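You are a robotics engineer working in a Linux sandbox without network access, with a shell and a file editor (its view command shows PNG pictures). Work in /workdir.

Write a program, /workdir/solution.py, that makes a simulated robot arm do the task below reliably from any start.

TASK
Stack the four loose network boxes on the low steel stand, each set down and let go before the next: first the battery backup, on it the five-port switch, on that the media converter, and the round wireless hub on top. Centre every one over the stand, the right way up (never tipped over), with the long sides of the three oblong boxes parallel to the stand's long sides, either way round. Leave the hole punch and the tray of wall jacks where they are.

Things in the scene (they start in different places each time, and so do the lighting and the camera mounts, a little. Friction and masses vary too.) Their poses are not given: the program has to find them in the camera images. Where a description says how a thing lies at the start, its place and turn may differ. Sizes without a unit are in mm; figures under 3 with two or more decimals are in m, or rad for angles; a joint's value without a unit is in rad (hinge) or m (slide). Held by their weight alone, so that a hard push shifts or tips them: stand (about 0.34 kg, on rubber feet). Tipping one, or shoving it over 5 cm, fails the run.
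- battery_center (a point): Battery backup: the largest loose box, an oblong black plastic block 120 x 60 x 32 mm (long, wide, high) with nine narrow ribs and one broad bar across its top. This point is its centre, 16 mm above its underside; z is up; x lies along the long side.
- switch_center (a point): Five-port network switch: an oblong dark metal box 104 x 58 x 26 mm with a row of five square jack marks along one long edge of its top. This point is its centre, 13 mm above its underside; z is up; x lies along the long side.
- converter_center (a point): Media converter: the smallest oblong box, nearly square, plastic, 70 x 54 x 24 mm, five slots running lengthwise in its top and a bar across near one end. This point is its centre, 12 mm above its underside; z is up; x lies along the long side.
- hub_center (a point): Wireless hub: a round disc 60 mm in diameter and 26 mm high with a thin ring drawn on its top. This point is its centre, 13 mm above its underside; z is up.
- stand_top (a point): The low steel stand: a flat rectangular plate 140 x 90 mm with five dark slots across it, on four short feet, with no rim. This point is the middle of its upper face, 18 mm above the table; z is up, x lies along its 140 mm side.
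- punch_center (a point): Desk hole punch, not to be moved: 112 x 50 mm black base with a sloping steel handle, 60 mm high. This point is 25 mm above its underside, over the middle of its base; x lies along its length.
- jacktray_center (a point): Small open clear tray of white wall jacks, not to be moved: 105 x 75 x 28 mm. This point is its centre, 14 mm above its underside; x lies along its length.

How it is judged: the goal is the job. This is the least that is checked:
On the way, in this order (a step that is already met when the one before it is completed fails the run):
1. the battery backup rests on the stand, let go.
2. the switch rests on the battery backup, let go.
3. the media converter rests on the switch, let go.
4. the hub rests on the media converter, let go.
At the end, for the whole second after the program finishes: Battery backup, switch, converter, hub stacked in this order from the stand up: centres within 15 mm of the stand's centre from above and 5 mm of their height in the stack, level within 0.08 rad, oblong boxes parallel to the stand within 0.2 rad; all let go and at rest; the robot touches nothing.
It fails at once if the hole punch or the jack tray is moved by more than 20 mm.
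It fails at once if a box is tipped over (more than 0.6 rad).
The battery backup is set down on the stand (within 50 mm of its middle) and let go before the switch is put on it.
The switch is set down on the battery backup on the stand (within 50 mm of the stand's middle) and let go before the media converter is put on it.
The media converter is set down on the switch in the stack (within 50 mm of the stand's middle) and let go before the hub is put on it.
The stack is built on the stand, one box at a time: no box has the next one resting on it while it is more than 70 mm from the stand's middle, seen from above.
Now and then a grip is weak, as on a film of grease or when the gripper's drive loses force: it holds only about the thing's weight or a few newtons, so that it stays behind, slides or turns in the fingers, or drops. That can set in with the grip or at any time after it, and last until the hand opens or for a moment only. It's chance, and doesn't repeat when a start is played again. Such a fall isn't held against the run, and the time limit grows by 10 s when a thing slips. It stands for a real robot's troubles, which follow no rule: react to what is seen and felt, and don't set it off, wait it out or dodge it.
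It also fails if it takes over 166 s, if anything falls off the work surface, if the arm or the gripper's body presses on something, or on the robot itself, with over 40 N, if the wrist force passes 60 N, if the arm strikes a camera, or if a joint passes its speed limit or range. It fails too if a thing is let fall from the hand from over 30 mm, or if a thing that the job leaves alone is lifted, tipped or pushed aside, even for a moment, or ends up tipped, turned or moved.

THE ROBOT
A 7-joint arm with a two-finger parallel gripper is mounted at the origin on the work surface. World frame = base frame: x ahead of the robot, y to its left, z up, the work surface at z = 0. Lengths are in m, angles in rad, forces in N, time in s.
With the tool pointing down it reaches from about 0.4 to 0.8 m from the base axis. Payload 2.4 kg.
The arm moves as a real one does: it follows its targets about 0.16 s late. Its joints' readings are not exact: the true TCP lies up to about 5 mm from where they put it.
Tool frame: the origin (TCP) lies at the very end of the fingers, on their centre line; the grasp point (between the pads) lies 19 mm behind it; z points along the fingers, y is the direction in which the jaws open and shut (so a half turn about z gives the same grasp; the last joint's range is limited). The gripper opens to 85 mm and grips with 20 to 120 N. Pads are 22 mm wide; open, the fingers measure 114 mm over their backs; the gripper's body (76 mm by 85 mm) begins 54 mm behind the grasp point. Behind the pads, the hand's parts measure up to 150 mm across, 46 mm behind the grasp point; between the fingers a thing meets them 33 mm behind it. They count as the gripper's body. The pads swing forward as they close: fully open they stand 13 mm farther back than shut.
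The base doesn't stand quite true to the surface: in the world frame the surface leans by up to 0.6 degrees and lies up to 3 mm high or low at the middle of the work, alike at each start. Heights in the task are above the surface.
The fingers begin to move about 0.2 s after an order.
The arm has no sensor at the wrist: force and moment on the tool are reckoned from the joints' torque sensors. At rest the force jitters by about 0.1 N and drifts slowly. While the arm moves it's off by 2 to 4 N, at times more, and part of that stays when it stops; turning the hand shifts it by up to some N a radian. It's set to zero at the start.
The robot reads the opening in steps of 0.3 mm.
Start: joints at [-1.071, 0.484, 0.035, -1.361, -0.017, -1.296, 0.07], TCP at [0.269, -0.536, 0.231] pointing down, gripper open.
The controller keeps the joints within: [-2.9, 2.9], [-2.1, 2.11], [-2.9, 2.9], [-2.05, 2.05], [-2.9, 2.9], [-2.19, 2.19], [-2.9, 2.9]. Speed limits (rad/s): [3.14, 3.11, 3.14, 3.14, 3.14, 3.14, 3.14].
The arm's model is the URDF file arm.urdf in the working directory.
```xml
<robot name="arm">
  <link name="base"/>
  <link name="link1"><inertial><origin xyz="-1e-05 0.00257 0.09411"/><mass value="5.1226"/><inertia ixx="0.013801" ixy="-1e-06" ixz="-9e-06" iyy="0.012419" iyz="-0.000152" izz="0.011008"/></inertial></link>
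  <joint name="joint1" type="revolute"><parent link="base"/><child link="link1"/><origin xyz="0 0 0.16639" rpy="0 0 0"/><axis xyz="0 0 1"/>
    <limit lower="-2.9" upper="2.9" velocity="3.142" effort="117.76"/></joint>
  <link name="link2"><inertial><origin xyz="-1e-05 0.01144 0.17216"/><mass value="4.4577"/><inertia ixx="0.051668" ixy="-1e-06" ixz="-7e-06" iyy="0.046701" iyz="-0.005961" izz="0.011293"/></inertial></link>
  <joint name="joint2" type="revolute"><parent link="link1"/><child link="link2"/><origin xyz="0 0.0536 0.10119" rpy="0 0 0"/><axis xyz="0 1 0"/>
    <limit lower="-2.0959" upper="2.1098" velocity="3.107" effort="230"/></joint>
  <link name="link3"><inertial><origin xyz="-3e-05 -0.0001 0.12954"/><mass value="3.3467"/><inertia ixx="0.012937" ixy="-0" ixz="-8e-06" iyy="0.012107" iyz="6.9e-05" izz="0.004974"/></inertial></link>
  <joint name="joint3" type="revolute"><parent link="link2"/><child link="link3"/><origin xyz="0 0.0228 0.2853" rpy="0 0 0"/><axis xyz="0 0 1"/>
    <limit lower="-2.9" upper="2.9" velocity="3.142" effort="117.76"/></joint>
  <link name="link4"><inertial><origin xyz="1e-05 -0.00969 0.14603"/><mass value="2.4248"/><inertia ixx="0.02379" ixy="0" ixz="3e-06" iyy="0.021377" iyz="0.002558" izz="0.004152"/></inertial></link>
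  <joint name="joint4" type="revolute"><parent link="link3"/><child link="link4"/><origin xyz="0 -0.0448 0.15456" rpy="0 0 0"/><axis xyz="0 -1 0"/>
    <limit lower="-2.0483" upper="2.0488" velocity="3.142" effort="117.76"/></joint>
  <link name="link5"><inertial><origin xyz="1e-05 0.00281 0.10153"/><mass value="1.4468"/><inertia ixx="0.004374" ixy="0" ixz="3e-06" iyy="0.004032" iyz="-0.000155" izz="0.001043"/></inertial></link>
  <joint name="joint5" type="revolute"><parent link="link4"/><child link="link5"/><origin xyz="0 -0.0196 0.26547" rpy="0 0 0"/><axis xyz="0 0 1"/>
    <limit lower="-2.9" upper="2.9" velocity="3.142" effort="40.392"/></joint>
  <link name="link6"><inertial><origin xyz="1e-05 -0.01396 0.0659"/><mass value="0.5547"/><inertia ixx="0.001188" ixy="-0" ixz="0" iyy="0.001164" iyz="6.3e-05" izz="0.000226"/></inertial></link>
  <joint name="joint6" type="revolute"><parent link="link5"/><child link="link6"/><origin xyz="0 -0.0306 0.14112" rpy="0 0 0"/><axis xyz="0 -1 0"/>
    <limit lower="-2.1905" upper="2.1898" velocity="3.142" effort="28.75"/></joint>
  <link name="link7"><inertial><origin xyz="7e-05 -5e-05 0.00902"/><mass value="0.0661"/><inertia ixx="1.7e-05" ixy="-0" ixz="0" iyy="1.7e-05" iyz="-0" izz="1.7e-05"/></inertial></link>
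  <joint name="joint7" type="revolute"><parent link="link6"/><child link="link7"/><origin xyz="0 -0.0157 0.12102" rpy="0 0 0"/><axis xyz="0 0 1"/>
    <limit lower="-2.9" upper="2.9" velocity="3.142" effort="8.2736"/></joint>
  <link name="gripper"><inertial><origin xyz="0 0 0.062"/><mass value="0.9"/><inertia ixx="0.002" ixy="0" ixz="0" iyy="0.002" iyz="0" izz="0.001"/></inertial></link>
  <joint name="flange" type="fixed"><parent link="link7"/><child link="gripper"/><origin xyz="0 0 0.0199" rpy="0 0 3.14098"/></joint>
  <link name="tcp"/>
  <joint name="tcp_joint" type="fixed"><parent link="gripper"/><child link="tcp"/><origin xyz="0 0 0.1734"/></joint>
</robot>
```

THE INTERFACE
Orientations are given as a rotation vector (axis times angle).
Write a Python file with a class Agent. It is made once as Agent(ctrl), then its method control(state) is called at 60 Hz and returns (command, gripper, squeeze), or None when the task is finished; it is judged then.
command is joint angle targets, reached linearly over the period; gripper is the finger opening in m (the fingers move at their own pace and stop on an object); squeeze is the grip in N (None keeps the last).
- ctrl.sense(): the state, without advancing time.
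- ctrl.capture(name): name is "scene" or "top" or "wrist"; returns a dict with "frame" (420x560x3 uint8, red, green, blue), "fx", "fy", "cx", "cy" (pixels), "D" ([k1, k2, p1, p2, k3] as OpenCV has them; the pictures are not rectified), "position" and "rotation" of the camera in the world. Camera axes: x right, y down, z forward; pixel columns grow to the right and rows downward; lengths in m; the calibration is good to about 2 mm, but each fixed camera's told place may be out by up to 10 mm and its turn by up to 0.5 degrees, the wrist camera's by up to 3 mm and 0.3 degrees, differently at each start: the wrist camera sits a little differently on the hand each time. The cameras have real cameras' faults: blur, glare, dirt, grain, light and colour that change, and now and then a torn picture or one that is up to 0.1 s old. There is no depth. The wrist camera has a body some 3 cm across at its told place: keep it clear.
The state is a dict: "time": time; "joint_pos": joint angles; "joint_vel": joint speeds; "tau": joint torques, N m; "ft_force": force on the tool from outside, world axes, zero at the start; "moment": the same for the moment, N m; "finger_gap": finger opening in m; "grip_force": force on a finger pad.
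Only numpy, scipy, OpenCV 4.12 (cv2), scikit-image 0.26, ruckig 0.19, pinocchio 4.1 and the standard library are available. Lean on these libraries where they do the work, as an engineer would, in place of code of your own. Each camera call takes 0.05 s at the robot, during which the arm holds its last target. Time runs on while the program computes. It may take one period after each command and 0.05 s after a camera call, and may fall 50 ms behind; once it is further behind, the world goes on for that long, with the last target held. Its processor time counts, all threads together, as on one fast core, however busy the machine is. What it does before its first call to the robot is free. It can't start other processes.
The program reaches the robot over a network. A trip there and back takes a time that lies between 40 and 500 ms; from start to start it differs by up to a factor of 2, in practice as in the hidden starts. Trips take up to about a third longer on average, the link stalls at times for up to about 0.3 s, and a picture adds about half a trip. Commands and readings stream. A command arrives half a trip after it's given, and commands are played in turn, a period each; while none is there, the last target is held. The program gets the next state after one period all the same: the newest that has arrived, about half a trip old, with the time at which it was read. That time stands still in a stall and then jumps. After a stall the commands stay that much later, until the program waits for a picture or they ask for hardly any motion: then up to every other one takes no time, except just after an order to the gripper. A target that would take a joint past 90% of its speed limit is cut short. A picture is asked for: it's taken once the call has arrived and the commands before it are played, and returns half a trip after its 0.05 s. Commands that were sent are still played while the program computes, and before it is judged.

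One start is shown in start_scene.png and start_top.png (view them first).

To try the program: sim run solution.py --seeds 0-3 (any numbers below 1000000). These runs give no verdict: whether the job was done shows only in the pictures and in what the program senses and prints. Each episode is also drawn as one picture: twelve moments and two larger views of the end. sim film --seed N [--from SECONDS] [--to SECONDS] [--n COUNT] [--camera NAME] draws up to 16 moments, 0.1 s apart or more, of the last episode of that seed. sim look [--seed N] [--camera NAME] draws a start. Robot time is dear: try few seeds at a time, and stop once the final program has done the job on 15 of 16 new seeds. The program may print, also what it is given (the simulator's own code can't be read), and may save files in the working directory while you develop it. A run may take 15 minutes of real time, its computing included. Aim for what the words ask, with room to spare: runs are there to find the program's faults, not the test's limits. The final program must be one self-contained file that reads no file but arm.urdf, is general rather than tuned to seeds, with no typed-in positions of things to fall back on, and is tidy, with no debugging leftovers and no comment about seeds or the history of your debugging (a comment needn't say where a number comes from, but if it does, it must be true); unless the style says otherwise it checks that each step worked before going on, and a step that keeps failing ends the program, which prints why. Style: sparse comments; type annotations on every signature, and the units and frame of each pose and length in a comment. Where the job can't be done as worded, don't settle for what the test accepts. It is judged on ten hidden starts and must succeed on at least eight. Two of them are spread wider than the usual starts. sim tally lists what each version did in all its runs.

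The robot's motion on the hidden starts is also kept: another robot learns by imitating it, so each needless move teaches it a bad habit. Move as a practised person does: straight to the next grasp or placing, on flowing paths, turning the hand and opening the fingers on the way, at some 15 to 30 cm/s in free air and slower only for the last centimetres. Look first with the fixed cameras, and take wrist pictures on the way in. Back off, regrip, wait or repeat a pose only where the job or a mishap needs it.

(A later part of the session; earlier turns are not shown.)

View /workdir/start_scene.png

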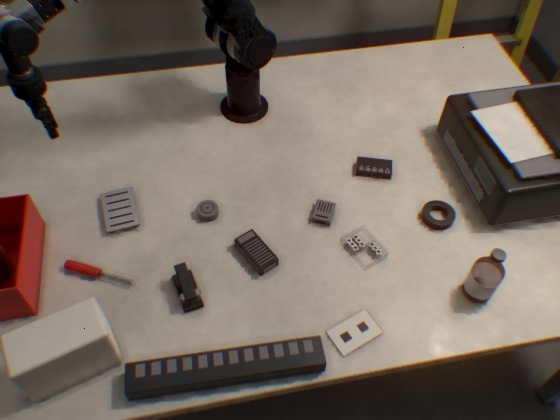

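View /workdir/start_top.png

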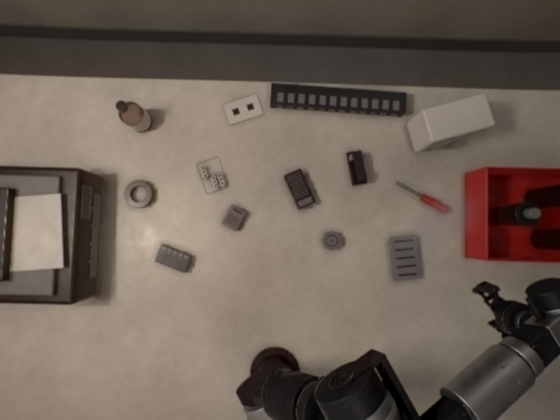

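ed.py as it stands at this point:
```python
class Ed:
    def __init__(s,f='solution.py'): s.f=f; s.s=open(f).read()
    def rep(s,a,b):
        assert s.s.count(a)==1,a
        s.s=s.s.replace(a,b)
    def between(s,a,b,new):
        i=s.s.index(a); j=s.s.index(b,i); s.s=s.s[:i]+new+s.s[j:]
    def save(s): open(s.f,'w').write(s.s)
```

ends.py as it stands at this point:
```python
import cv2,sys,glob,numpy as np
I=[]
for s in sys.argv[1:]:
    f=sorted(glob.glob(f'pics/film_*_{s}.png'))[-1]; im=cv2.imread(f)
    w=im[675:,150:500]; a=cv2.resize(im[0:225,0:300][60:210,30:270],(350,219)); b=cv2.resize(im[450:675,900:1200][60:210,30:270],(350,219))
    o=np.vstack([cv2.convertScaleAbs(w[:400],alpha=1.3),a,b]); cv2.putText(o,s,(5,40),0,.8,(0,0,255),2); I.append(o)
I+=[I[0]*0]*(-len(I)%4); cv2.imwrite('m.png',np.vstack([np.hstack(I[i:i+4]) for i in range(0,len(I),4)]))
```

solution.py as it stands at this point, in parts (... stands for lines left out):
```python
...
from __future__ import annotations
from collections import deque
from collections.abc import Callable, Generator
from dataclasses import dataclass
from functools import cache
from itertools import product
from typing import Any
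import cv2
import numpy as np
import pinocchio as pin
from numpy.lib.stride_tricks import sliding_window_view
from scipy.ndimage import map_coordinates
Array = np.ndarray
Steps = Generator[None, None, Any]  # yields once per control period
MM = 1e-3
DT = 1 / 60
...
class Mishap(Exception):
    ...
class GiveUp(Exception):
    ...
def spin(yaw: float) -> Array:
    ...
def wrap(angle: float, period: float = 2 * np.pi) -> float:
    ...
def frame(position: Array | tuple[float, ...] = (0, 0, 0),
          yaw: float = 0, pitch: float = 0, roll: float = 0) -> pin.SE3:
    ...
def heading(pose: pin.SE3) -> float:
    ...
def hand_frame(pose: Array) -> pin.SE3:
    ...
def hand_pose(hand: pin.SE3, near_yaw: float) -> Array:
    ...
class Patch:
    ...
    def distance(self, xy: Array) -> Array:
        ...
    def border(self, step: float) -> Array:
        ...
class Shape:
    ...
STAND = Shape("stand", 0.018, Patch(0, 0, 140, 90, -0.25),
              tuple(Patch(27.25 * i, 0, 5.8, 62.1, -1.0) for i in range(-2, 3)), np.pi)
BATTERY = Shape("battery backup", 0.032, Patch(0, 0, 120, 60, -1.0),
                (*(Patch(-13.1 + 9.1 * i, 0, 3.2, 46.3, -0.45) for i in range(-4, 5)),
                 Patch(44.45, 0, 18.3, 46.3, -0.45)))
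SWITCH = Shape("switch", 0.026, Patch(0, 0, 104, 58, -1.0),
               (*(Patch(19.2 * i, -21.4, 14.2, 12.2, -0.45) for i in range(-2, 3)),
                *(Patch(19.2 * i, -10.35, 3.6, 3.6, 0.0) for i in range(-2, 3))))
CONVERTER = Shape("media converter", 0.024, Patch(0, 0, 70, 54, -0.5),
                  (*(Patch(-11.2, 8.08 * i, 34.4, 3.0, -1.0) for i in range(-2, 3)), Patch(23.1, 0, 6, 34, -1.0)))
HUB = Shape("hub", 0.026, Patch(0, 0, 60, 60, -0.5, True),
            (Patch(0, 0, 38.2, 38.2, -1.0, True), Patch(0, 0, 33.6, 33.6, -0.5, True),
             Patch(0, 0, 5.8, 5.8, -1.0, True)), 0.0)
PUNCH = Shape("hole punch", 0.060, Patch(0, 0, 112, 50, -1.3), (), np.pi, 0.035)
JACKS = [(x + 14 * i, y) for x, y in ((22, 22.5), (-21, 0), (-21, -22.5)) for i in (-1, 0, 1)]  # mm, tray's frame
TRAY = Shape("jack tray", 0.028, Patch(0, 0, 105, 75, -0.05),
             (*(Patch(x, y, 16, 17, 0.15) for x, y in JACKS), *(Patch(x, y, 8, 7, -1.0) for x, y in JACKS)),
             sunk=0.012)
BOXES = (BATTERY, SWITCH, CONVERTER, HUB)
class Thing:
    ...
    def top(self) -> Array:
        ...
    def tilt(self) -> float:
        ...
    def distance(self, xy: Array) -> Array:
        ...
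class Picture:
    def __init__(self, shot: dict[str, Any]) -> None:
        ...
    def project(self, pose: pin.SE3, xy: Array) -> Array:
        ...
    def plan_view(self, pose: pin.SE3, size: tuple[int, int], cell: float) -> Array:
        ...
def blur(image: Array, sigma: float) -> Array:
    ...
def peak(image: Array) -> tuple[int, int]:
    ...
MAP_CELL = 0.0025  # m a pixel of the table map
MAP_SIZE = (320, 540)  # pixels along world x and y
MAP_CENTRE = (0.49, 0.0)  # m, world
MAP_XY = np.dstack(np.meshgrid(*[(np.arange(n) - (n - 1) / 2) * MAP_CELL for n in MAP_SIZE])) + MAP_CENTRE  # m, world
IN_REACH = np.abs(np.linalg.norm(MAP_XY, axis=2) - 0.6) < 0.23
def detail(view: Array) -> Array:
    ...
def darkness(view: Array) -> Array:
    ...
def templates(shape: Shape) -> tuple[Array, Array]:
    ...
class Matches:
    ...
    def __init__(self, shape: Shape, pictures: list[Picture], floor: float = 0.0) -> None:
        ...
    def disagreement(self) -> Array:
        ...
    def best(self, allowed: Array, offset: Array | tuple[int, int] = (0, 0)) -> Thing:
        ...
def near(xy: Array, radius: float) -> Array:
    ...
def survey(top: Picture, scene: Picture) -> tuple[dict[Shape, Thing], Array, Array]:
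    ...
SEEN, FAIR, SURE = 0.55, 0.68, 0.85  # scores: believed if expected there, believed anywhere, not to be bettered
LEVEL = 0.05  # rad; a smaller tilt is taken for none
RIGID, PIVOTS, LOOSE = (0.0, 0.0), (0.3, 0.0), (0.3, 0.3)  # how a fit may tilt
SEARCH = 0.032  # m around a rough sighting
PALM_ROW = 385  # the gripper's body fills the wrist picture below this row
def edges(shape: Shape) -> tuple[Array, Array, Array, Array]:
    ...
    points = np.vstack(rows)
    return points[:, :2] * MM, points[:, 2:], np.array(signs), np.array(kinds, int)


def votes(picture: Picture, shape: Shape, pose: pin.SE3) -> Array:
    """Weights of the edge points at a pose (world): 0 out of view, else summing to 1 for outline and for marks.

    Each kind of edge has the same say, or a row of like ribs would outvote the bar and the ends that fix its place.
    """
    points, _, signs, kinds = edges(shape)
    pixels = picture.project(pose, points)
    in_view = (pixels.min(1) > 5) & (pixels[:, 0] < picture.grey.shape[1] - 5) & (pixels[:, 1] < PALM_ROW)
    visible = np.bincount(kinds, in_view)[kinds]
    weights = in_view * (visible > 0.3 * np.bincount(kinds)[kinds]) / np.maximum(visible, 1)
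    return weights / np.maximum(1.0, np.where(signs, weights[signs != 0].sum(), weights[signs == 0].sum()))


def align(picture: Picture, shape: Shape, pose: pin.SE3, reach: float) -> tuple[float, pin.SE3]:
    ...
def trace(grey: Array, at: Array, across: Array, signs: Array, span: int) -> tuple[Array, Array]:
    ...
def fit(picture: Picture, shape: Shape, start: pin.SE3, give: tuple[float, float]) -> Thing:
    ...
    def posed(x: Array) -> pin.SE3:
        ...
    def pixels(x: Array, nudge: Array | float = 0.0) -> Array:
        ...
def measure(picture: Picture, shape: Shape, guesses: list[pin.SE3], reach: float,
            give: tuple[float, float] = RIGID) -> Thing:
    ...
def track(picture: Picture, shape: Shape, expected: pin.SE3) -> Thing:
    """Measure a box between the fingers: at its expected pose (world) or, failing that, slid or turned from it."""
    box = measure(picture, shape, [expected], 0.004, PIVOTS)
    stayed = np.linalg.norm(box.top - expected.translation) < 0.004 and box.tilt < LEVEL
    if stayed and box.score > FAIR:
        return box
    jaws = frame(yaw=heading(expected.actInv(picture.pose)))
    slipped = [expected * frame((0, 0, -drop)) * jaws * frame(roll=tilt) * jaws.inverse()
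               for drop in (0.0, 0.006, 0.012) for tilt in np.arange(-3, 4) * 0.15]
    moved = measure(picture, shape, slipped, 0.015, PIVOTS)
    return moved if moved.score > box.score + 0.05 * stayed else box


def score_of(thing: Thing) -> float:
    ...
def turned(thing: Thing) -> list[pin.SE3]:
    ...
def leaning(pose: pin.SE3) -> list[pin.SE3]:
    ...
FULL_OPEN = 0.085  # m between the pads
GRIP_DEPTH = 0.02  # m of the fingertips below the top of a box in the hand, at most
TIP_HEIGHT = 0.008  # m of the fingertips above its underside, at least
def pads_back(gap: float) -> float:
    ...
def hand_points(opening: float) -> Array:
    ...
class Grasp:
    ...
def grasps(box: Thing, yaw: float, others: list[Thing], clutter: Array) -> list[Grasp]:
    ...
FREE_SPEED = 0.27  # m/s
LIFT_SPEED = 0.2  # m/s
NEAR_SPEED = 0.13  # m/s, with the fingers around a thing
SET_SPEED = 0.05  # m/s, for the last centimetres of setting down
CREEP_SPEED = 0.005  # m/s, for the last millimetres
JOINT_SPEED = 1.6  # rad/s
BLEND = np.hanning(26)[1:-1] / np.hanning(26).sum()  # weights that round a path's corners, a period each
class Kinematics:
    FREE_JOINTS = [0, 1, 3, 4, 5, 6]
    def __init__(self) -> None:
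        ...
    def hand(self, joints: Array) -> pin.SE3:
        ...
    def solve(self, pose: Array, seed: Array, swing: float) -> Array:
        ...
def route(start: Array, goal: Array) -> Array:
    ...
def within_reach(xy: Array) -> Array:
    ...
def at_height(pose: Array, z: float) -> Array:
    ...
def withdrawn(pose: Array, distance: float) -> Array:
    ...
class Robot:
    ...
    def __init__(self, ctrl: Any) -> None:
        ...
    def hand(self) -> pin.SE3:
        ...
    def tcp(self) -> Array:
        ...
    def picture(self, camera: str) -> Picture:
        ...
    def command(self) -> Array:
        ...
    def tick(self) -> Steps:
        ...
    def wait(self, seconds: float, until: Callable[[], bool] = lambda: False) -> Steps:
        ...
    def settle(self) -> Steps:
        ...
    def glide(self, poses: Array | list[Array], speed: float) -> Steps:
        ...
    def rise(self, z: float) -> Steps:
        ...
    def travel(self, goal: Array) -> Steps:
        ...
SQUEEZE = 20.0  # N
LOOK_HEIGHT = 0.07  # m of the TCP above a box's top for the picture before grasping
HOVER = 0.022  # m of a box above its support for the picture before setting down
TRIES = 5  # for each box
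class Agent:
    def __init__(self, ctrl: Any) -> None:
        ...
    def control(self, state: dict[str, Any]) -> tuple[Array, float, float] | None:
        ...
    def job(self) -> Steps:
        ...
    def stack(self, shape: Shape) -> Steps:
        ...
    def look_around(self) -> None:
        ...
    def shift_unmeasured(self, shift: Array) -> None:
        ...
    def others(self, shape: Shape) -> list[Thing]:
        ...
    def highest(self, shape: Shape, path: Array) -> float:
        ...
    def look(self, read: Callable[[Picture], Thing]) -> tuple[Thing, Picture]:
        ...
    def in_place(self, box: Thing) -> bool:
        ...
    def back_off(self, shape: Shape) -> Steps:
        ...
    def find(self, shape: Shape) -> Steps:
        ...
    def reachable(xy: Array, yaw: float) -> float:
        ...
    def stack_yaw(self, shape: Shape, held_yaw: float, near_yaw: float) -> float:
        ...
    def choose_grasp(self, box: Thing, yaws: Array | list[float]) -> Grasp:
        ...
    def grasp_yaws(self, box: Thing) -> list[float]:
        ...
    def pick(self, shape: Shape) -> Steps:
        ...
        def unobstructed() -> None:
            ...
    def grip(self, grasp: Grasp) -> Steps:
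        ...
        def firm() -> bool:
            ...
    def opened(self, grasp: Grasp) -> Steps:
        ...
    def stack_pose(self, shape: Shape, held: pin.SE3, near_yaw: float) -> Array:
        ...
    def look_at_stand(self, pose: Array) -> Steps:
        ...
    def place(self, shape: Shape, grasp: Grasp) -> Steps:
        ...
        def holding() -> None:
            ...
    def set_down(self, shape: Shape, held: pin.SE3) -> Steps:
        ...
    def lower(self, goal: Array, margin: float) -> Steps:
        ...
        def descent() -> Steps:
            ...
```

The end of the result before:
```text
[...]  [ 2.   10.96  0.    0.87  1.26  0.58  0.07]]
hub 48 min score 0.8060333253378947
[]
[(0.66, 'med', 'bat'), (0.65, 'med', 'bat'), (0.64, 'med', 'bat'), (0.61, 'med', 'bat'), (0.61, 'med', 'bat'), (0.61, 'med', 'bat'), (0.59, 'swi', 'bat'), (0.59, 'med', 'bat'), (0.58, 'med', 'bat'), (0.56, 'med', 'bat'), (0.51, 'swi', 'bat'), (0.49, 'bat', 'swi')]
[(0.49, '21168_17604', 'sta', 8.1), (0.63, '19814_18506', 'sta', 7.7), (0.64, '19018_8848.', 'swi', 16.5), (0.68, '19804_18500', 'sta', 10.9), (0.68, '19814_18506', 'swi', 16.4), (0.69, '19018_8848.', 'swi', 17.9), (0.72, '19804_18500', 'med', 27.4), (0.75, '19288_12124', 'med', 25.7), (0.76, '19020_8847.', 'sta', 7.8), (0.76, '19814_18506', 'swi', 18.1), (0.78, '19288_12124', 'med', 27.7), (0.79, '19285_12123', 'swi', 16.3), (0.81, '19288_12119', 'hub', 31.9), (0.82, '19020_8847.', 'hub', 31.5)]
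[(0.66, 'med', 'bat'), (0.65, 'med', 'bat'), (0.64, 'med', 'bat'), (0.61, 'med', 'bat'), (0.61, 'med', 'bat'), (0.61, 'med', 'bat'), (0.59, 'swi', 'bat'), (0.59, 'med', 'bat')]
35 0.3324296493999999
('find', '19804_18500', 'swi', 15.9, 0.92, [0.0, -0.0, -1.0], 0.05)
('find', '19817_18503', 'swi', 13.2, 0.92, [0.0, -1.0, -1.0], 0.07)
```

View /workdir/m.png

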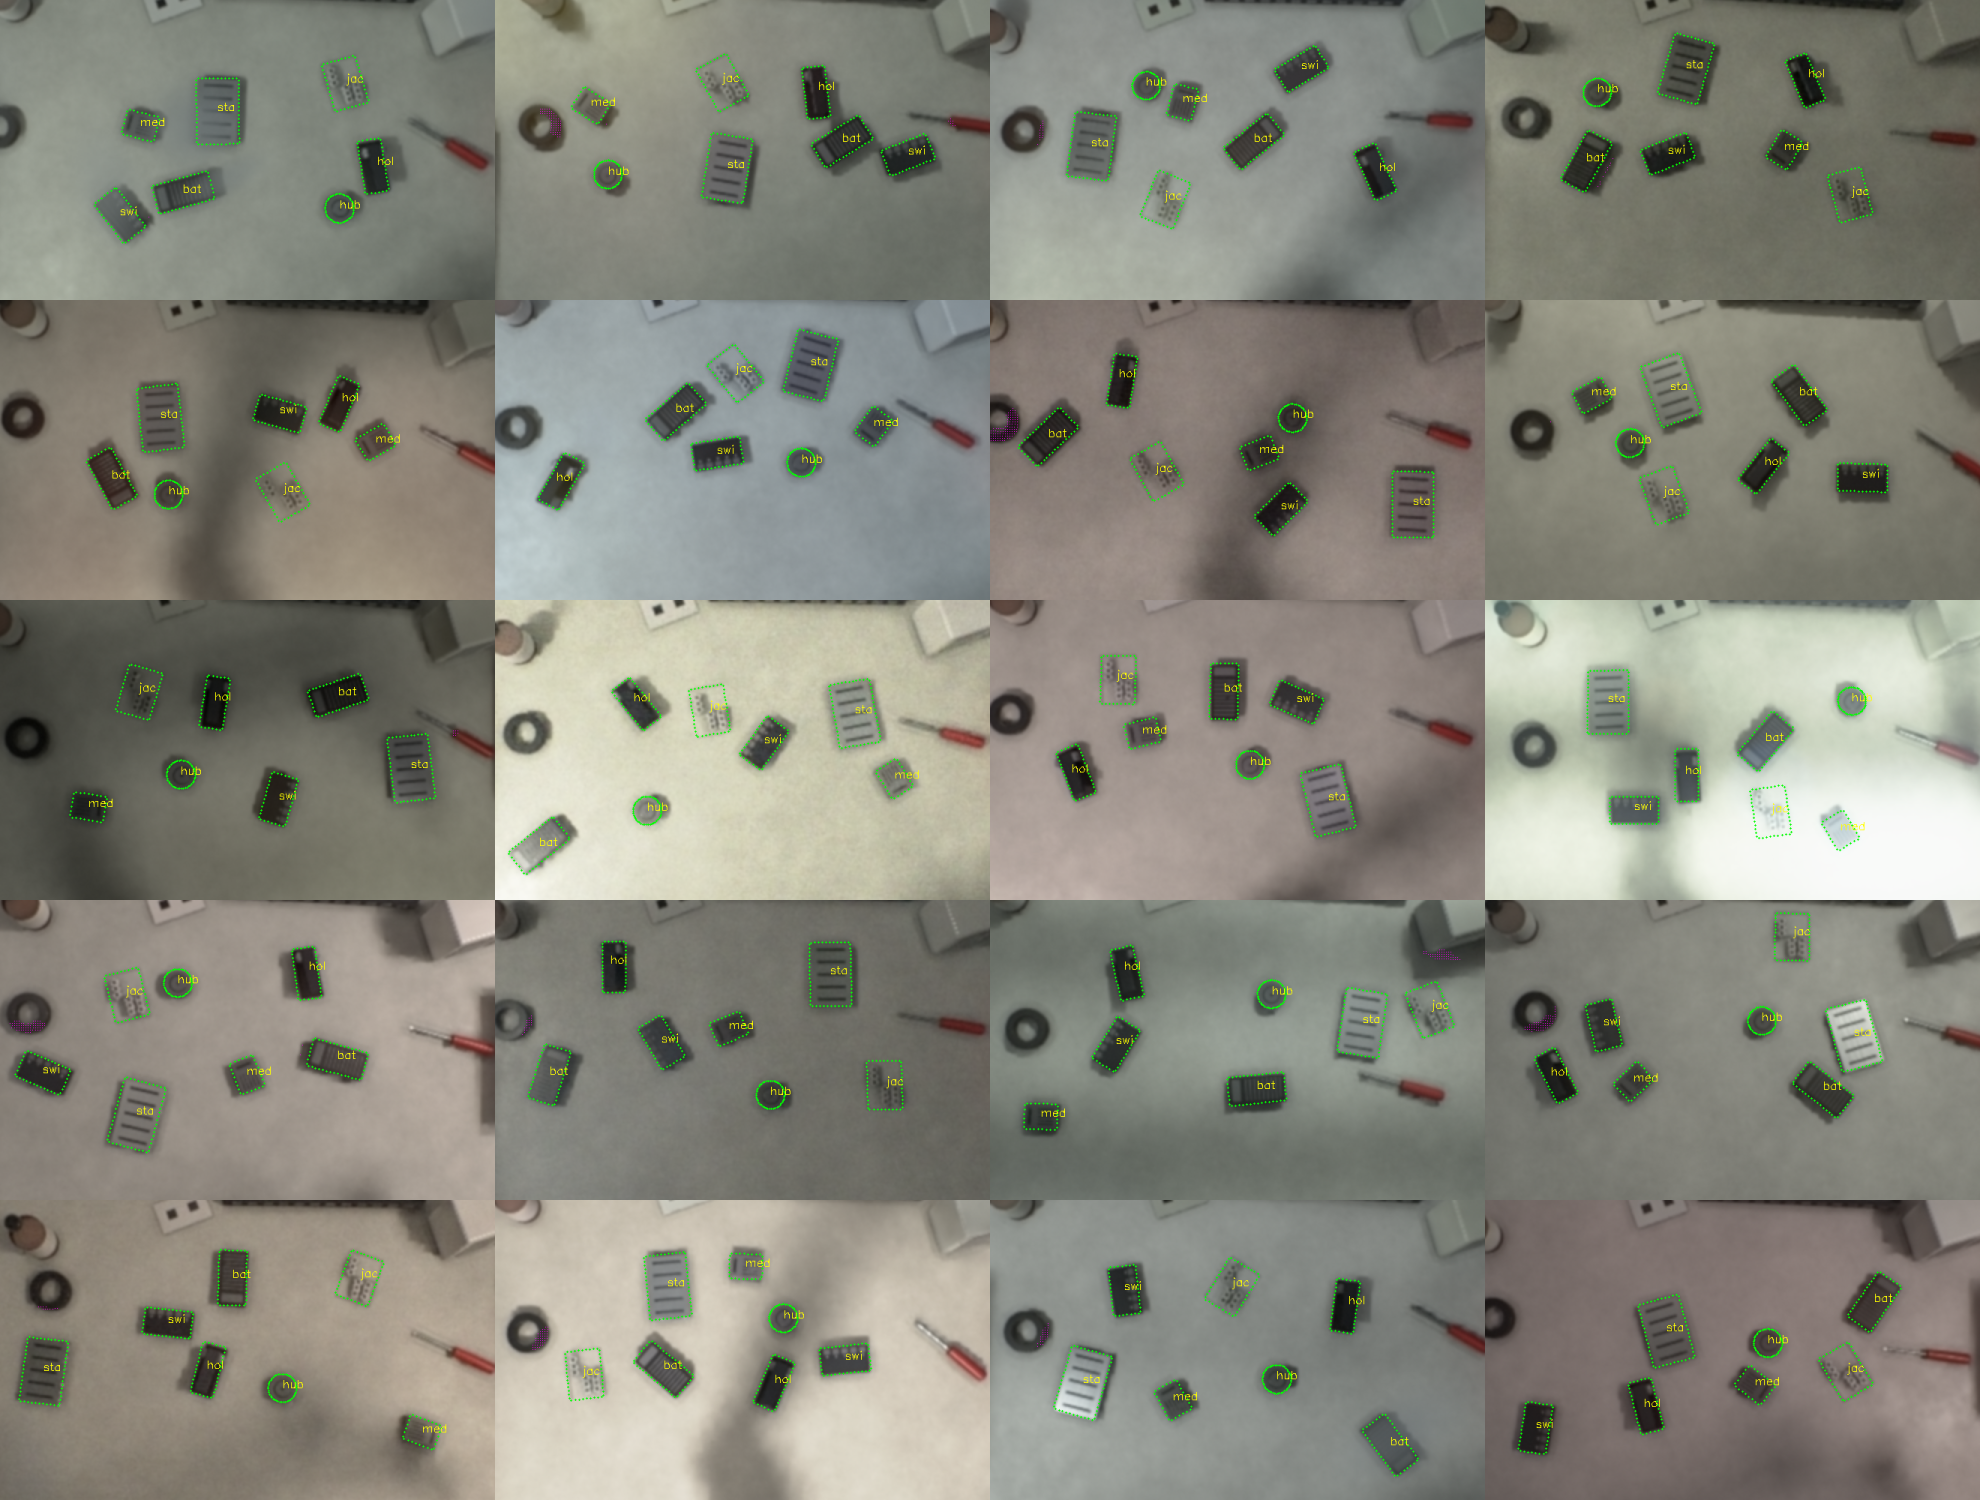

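```bash
cd /workdir; python - <<'E'
from ed import Ed
e=Ed()
e.rep("expected.translation) < 0.004 and","expected.translation) < 0.005 and")
e.rep("    Each kind of edge has the same say, or a row of like ribs would outvote the bar and the ends that fix its place.","    Each kind of edge has the same say, or the long sides of like ribs would outvote the ends that fix their place.")
e.save()
import ast
src=open('solution.py').read(); t=ast.parse(src)
for f in ast.walk(t):
    if isinstance(f,ast.FunctionDef):
        if f.returns is None or any(a.annotation is None and a.arg!='self' for a in f.args.args): print('unannotated',f.name)
import re,collections
c=collections.Counter(re.findall(r'\w+',src))
print([n.name for n in ast.walk(t) if isinstance(n,(ast.FunctionDef,ast.ClassDef)) and c[n.name]==1],[k for k in c if k.isupper() and c[k]==1],[a.name for n in ast.walk(t) if isinstance(n,ast.ImportFrom) for a in n.names if c[a.name]==1], len(src.splitlines()), max(map(len,src.splitlines())))
E
md5sum solution.py; for r in 200-203 204-207; do sim run solution.py --seeds $r | grep -v -e drawn -e printed:; done; python ends.py 200 201 202 203 204 205 206 207
```

View /workdir/m.png

```text
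['Agent'] ['D', 'COLOR_RGB2GRAY', 'CV_32FC1', 'INTER_CUBIC', 'BORDER_REPLICATE', 'MORPH_BLACKHAT', 'INTER_AREA', 'DFT_REAL_OUTPUT', 'DFT_SCALE', 'LOCAL_WORLD_ALIGNED'] ['annotations'] 1034 120
e2897d65f27008f3a882df803e9007cc  solution.py
seed 200: ran (38.01 s, 0.38 s of it while the program computed)
  peaks (forces smoothed over 0.04 s; joint_speed as a share of its limit): {'wrist_N': 17.15, 'joint_speed': 0.5}
    done: all four boxes are stacked
seed 201: ran (40.98 s, 0.51 s of it while the program computed)
  peaks (forces smoothed over 0.04 s; joint_speed as a share of its limit): {'wrist_N': 16.04, 'joint_speed': 0.5}
    15.2 s, switch: it slipped out of the fingers
    done: all four boxes are stacked
seed 202: ran (34.68 s, 0.91 s of it while the program computed)
  peaks (forces smoothed over 0.04 s; joint_speed as a share of its limit): {'wrist_N': 21.51, 'joint_speed': 0.4}
    done: all four boxes are stacked
seed 203: ran (37.83 s, 0.53 s of it while the program computed)
  peaks (forces smoothed over 0.04 s; joint_speed as a share of its limit): {'wrist_N': 13.65, 'joint_speed': 0.5}
    done: all four boxes are stacked
4 run
seed 204: ran (36.75 s, 0.9 s of it while the program computed)
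  peaks (forces smoothed over 0.04 s; joint_speed as a share of its limit): {'wrist_N': 18.21, 'joint_speed': 0.49}
    done: all four boxes are stacked
seed 205: ran (35.14 s, 0.9 s of it while the program computed)
  peaks (forces smoothed over 0.04 s; joint_speed as a share of its limit): {'wrist_N': 13.98, 'joint_speed': 0.33}
    done: all four boxes are stacked
seed 206: ran (40.73 s, 1.11 s of it while the program computed)
  peaks (forces smoothed over 0.04 s; joint_speed as a share of its limit): {'wrist_N': 20.82, 'joint_speed': 0.5}
    done: all four boxes are stacked
seed 207: ran (35.93 s, 1.18 s of it while the program computed)
  peaks (forces smoothed over 0.04 s; joint_speed as a share of its limit): {'wrist_N': 13.58, 'joint_speed': 0.28}
    done: all four boxes are stacked
4 run
```

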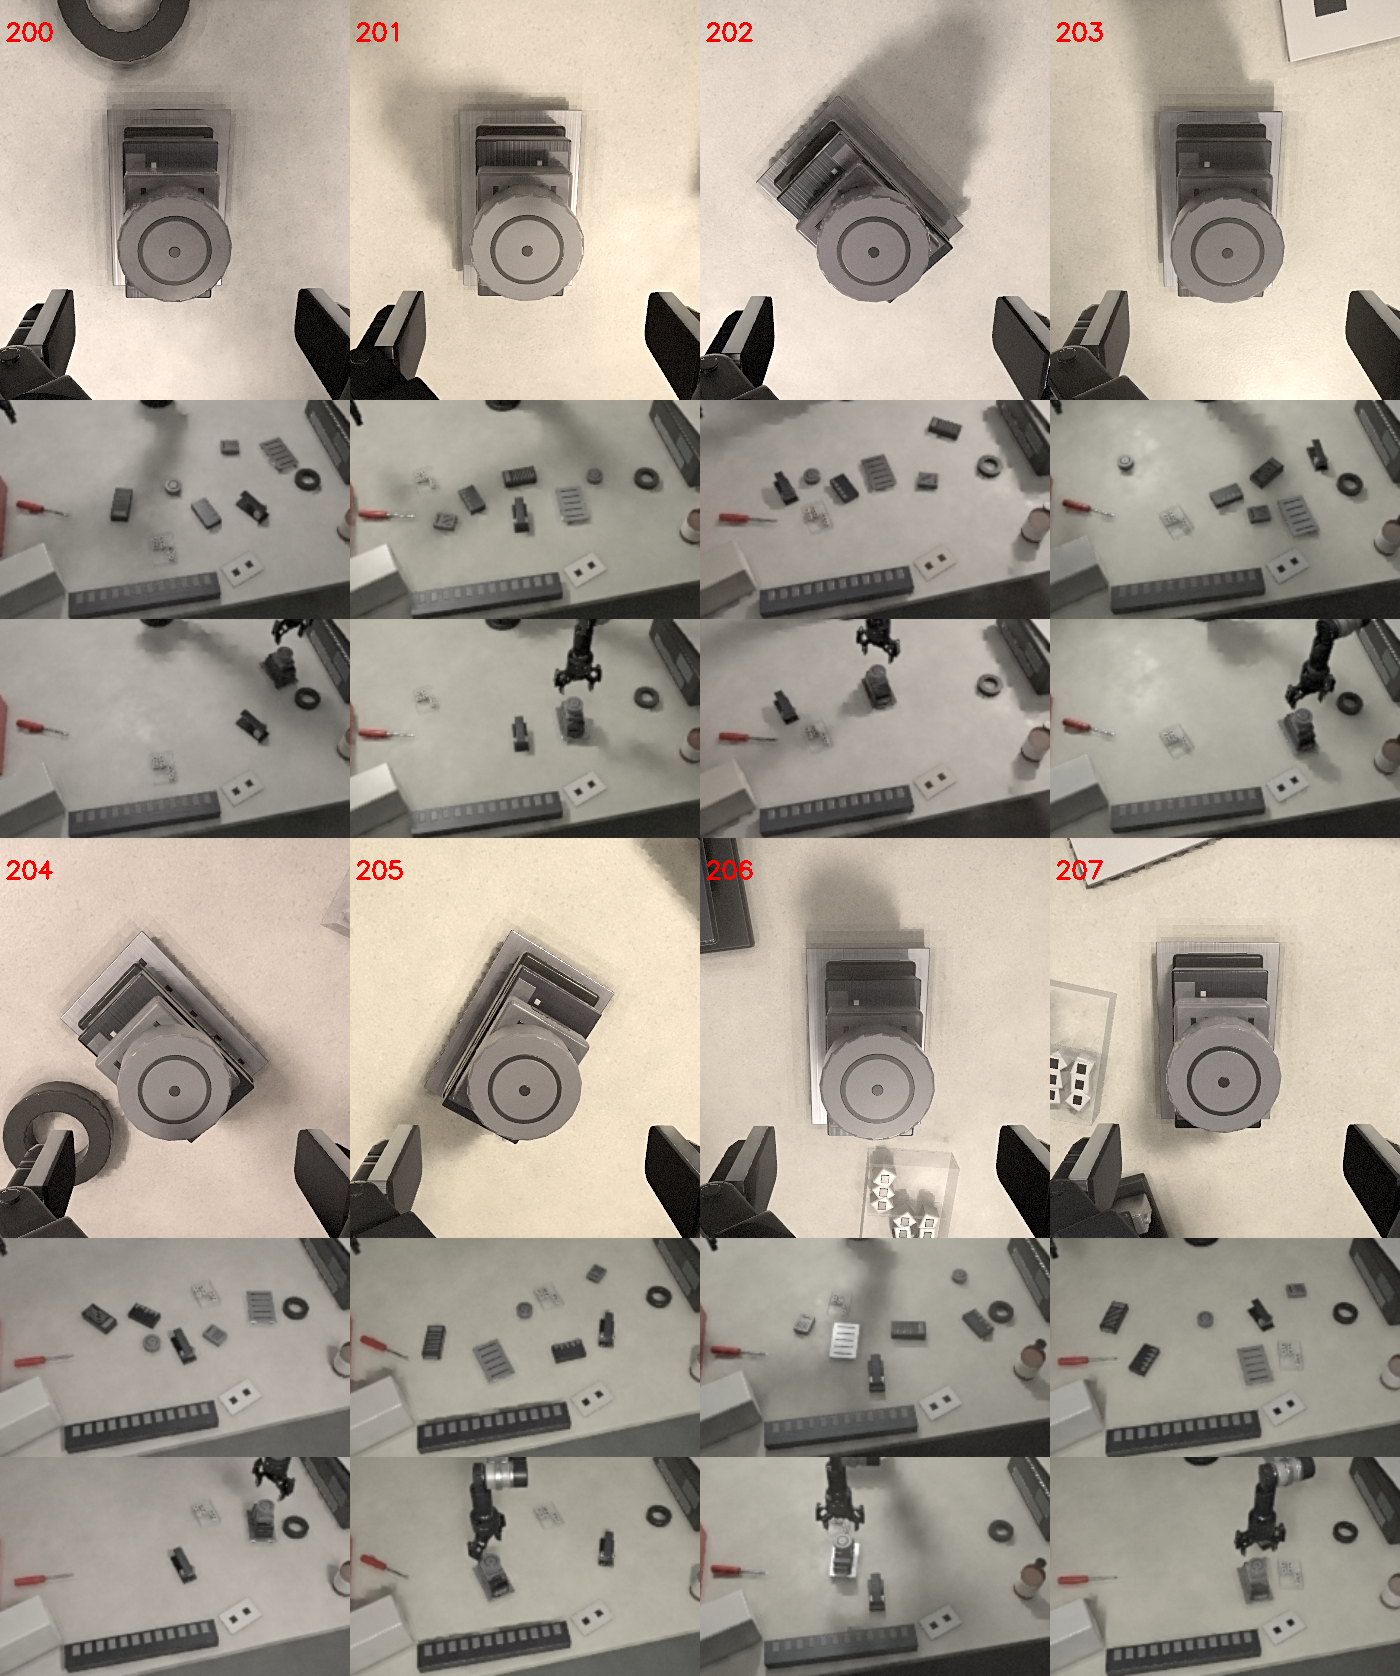

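```bash
cd /workdir; for r in 208-211 212-215; do sim run solution.py --seeds $r | grep -v -e drawn -e printed:; done; python ends.py 208 209 210 211 212 213 214 215
```

View /workdir/m.png

```text
seed 208: ran (37.93 s, 1.22 s of it while the program computed)
  peaks (forces smoothed over 0.04 s; joint_speed as a share of its limit): {'wrist_N': 35.81, 'joint_speed': 0.48}
    20.7 s, media converter: it slipped out of the fingers
    done: all four boxes are stacked
seed 209: ran (35.62 s, 1.46 s of it while the program computed)
  peaks (forces smoothed over 0.04 s; joint_speed as a share of its limit): {'wrist_N': 12.55, 'joint_speed': 0.2}
    done: all four boxes are stacked
seed 210: ran (39.65 s, 1.17 s of it while the program computed)
  peaks (forces smoothed over 0.04 s; joint_speed as a share of its limit): {'wrist_N': 12.65, 'joint_speed': 0.5}
    29.7 s, hub: it slipped out of the fingers
    done: all four boxes are stacked
seed 211: ran (39.59 s, 0.96 s of it while the program computed)
  peaks (forces smoothed over 0.04 s; joint_speed as a share of its limit): {'wrist_N': 25.23, 'joint_speed': 0.24}
    done: all four boxes are stacked
4 run
seed 212: ran (37.32 s, 1.3 s of it while the program computed)
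  peaks (forces smoothed over 0.04 s; joint_speed as a share of its limit): {'wrist_N': 13.97, 'joint_speed': 0.48}
    done: all four boxes are stacked
seed 213: ran (33.77 s, 0.57 s of it while the program computed)
  peaks (forces smoothed over 0.04 s; joint_speed as a share of its limit): {'wrist_N': 14.52, 'joint_speed': 0.39}
    done: all four boxes are stacked
seed 214: ran (39.74 s, 0.81 s of it while the program computed)
  peaks (forces smoothed over 0.04 s; joint_speed as a share of its limit): {'wrist_N': 15.46, 'joint_speed': 0.47}
    30.8 s, hub: it slipped out of the fingers
    done: all four boxes are stacked
seed 215: ran (40.89 s, 0.94 s of it while the program computed)
  peaks (forces smoothed over 0.04 s; joint_speed as a share of its limit): {'wrist_N': 24.24, 'joint_speed': 0.49}
    done: all four boxes are stacked
4 run
```

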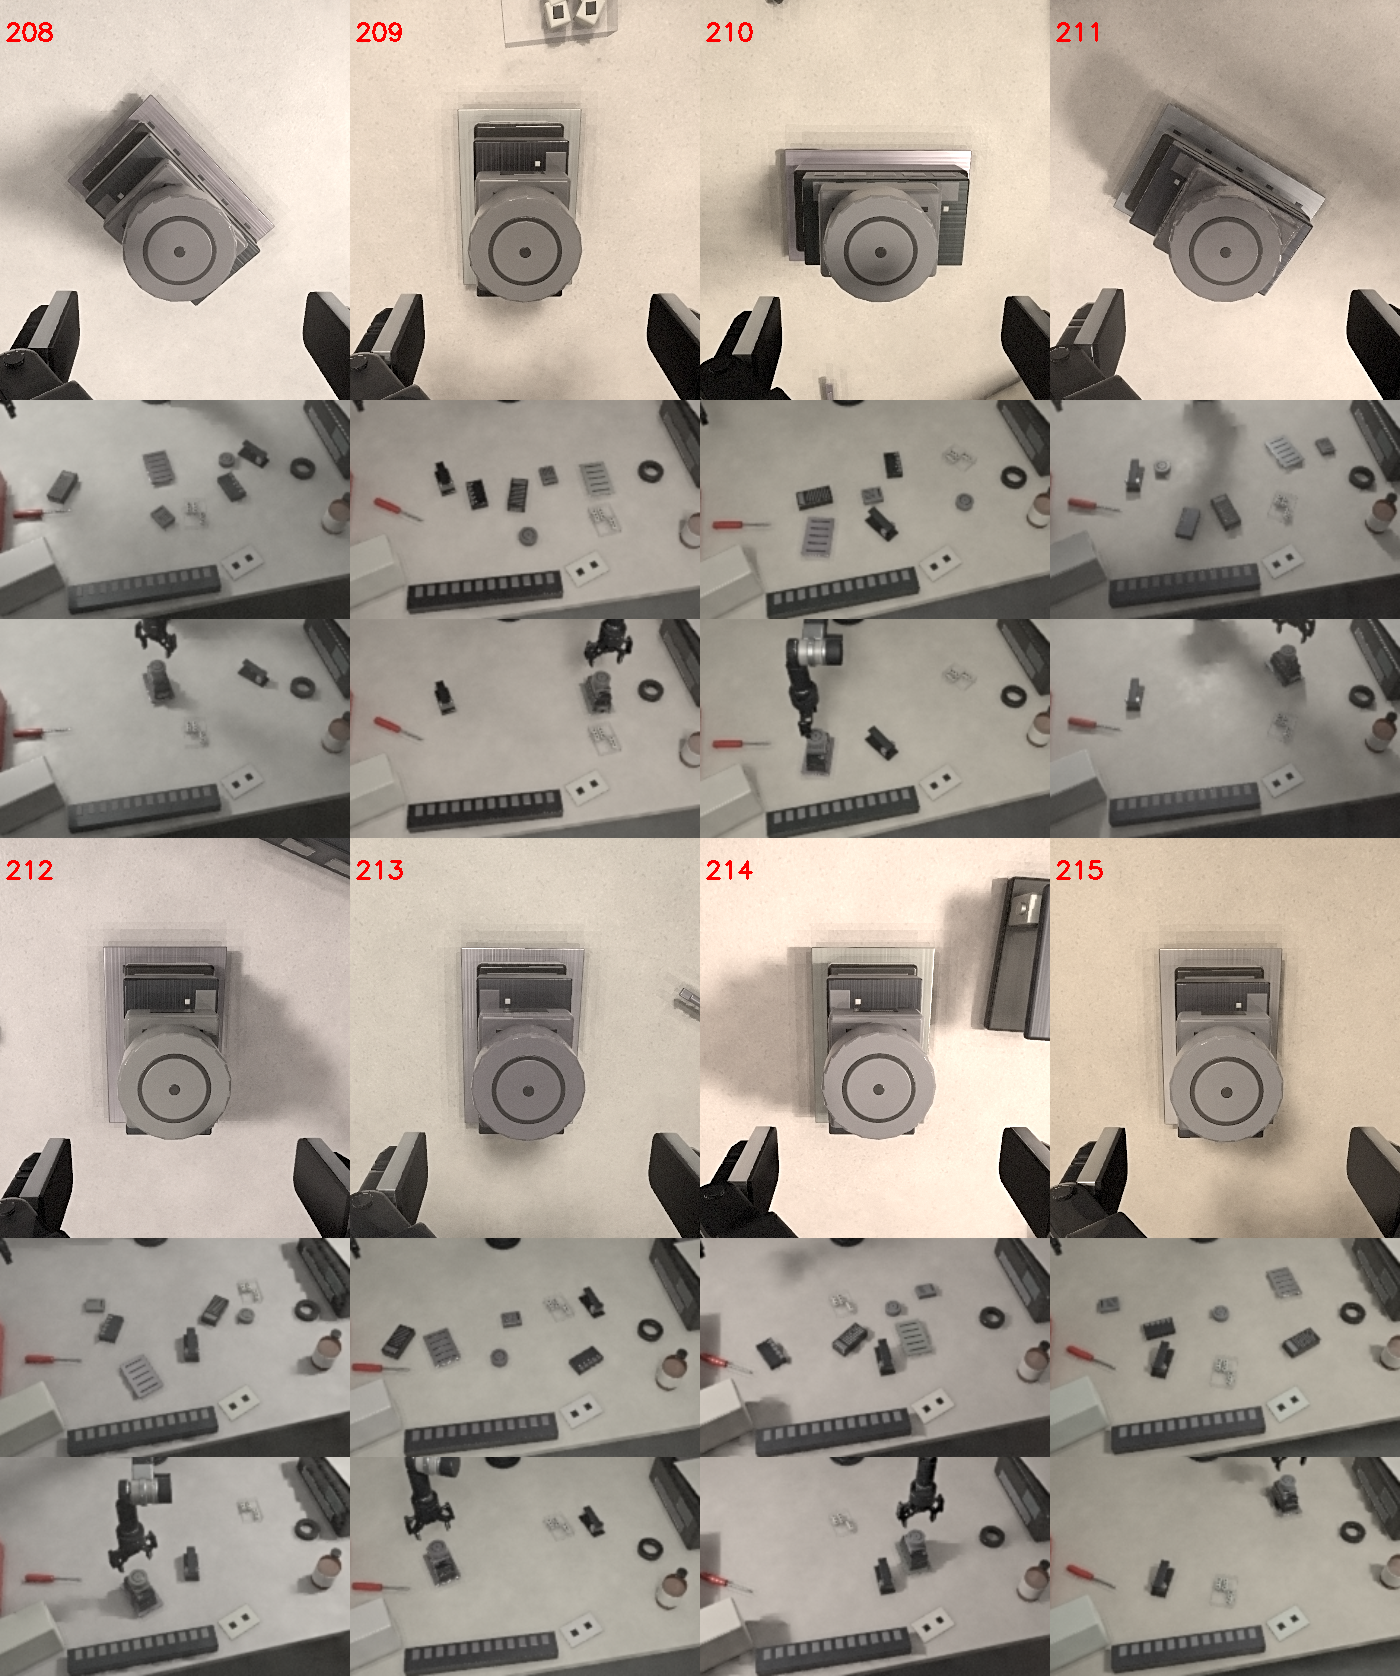

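```bash
cd /workdir; sim film --seed 208 --from 19.5 --to 35.5 --n 16 --camera wrist; sim film --seed 210 --from 19 --to 34 --n 16 --camera wrist; sim film --seed 214 --from 29.4 --to 33 --n 8 --camera wrist; sim film --seed 201 --from 13.8 --to 17.4 --n 8 --camera wrist; python -c "
import cv2,glob,numpy as np
I=[cv2.imread(sorted(glob.glob(f'pics/part_*_{s}.png'))[-1]) for s in (208,210,214,201)]
cv2.imwrite('m.png',np.hstack([np.vstack([I[0],I[2]]),np.vstack([I[1],I[3]])]))"; sim tally; md5sum solution.py
```

View /workdir/m.png

```text
picture: /workdir/pics/part_2_208.png
picture: /workdir/pics/part_3_210.png
picture: /workdir/pics/part_4_214.png
picture: /workdir/pics/part_5_201.png
version 1, grab.py: 20 runs, on seeds 0-19; peak wrist force 0 N, highest fall 0 mm, largest shift of a thing to be left alone 0 mm
version 2, exp1.py: 1 runs, on seeds 0; peak wrist force 38 N, highest fall 0 mm, largest shift of a thing to be left alone 0 mm
version 3, dev.py: 2 runs, on seeds 0-1; peak wrist force 23 N, highest fall 0 mm, largest shift of a thing to be left alone 0 mm
version 4, dev.py: 4 runs, on seeds 2-5; peak wrist force 60 N, highest fall 0 mm, largest shift of a thing to be left alone 0 mm
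version 5, dev.py: 4 runs, on seeds 3,6-8; peak wrist force 18 N, highest fall 0 mm, largest shift of a thing to be left alone 0 mm
version 6, inj0.py: 1 runs, on seeds 9; peak wrist force 48 N, highest fall 1 mm, largest shift of a thing to be left alone 0 mm
version 7, inj1.py: 1 runs, on seeds 7; peak wrist force 12 N, highest fall 13 mm, largest shift of a thing to be left alone 0 mm
version 8, inj0.py: 1 runs, on seeds 9; peak wrist force 15 N, highest fall 11 mm, largest shift of a thing to be left alone 0 mm
version 9, solution.py: 12 runs, on seeds 100-111; peak wrist force 23 N, highest fall 0 mm, largest shift of a thing to be left alone 0 mm
version 10, dev.py: 1 runs, on seeds 109; peak wrist force 15 N, highest fall 0 mm, largest shift of a thing to be left alone 0 mm
version 11, solution.py as it stands: 16 runs, on seeds 200-215; peak wrist force 36 N, highest fall 0 mm, largest shift of a thing to be left alone 0 mm
e2897d65f27008f3a882df803e9007cc  solution.py
```

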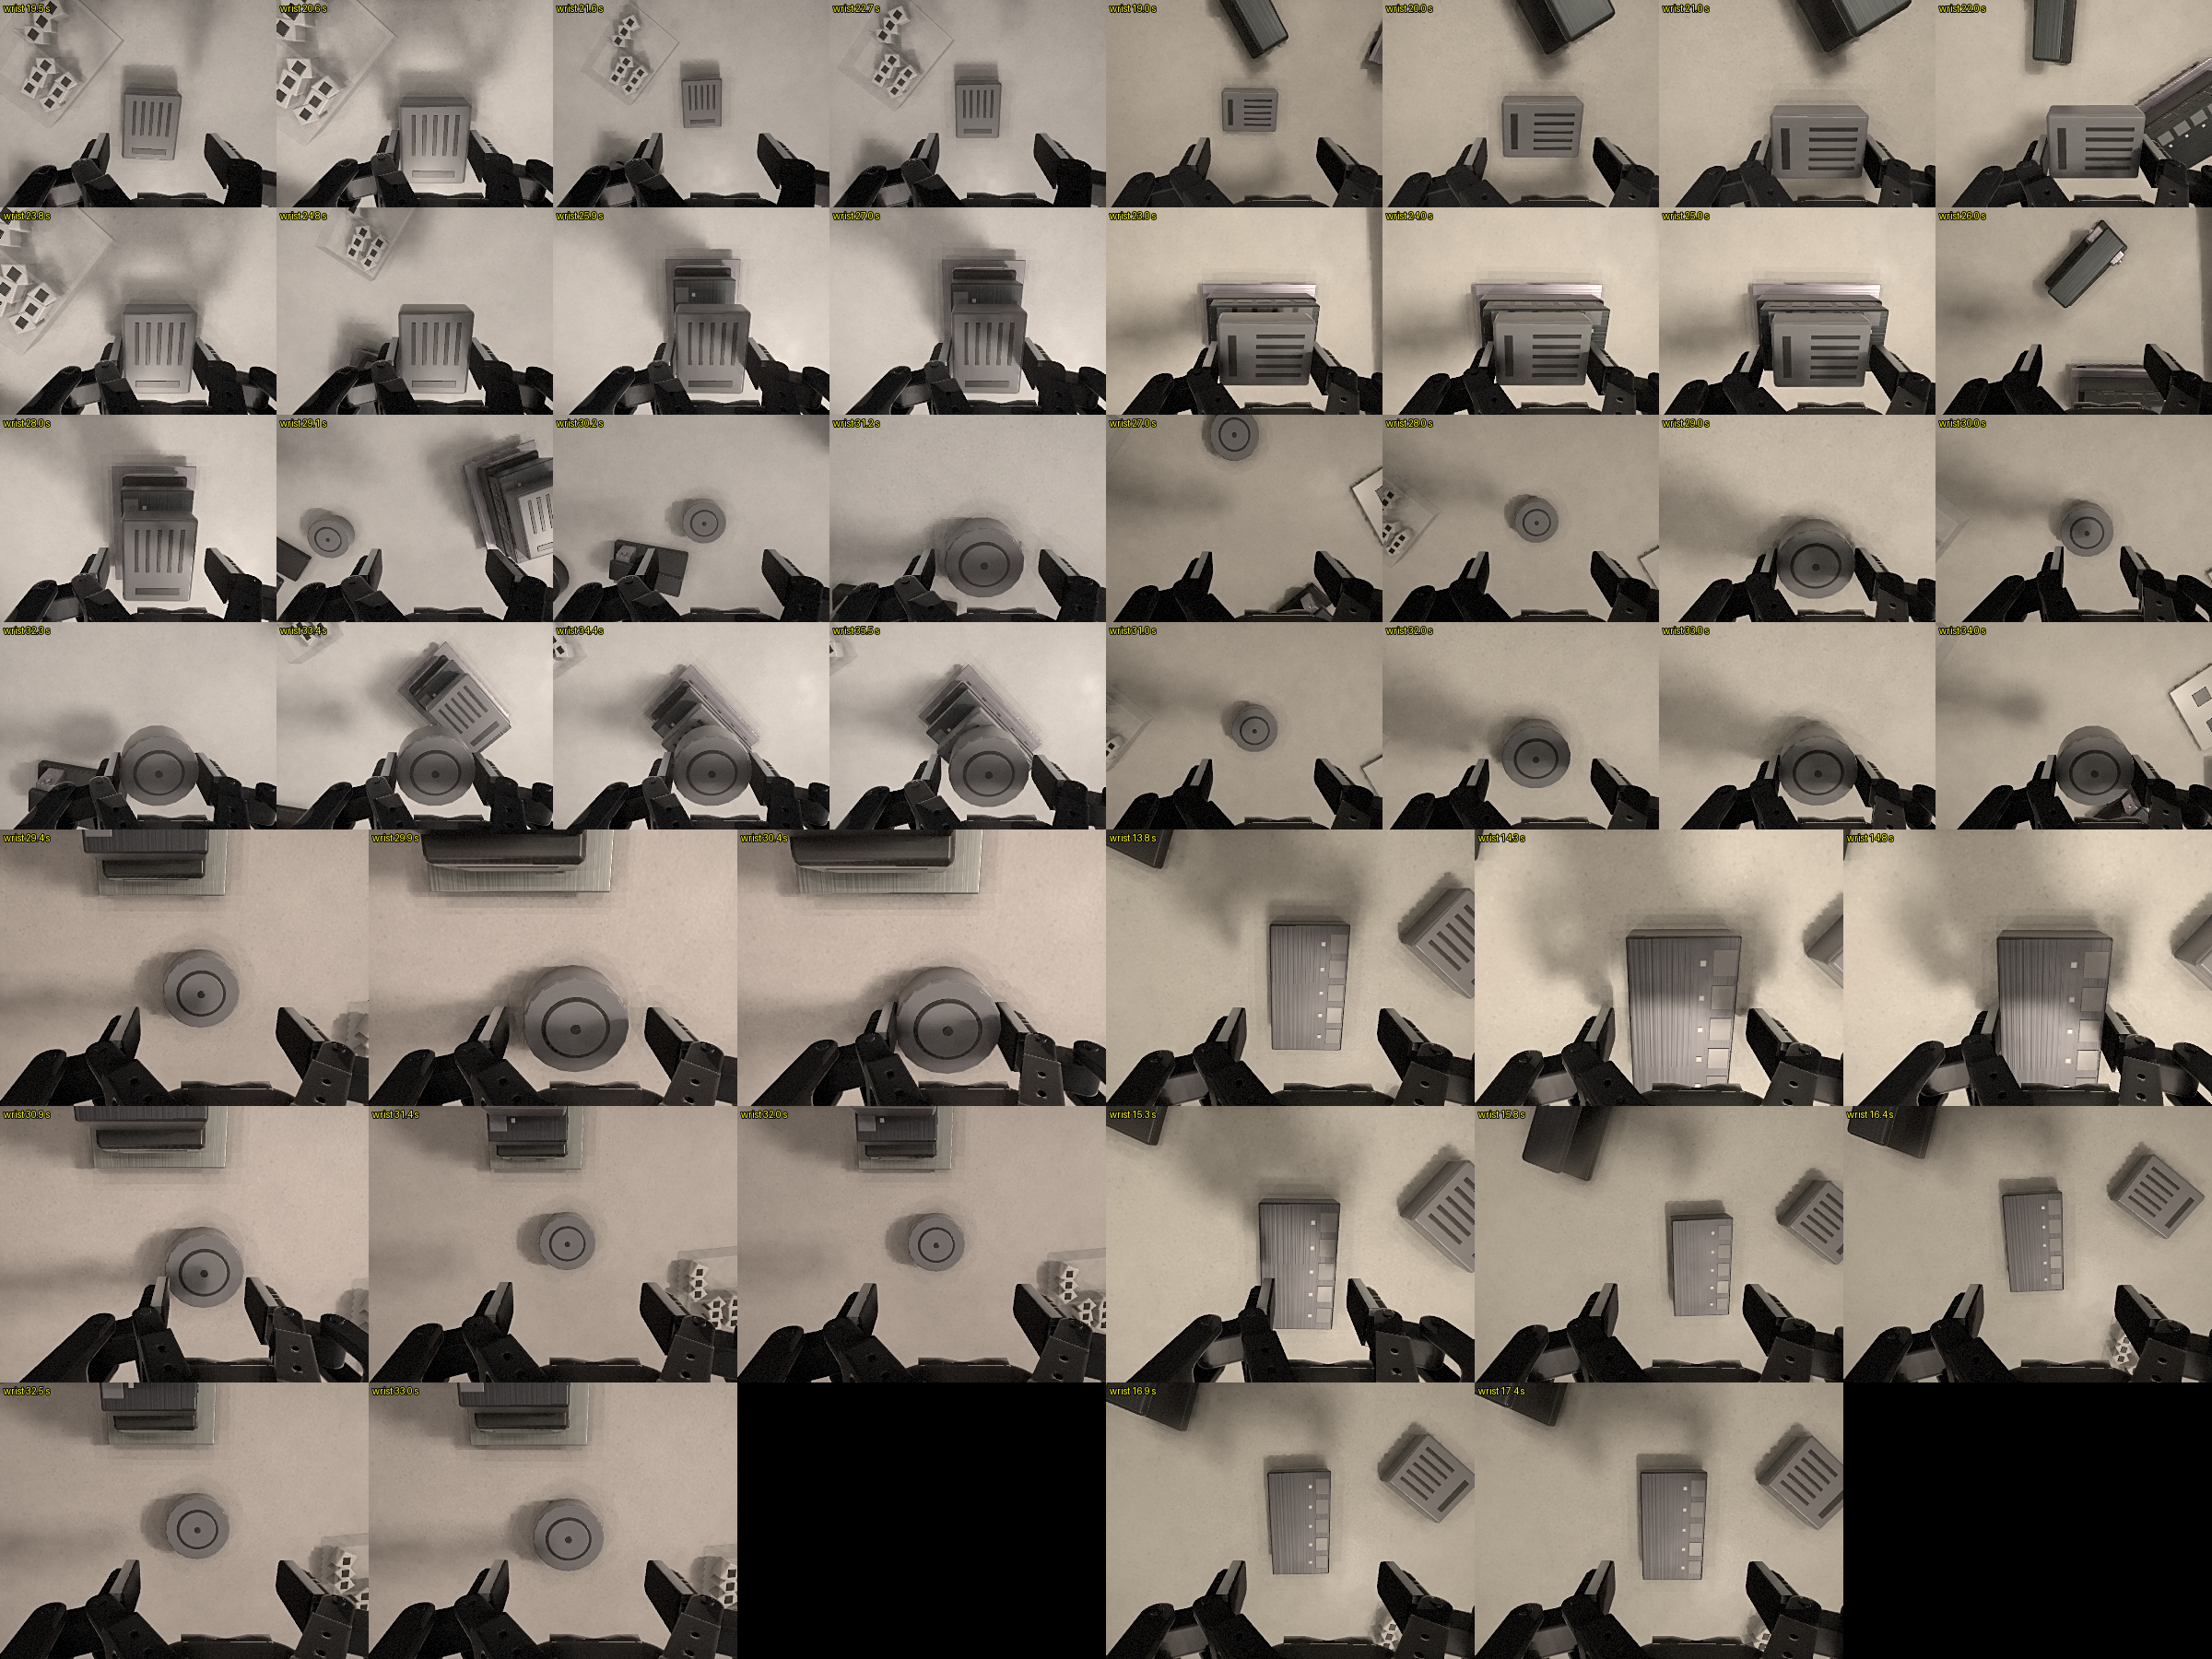

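```bash
cd /workdir; mkdir -p scratch; for f in *.py; do [ $f != solution.py ] && mv $f scratch/; done; mv data logs bad m.png m0.png m1.png inj.txt *.out scratch/; rm -rf __pycache__; ls; md5sum solution.py
```

```text
arm.urdf
pics
scratch
solution.py
start_scene.png
start_top.png
e2897d65f27008f3a882df803e9007cc  solution.py
```

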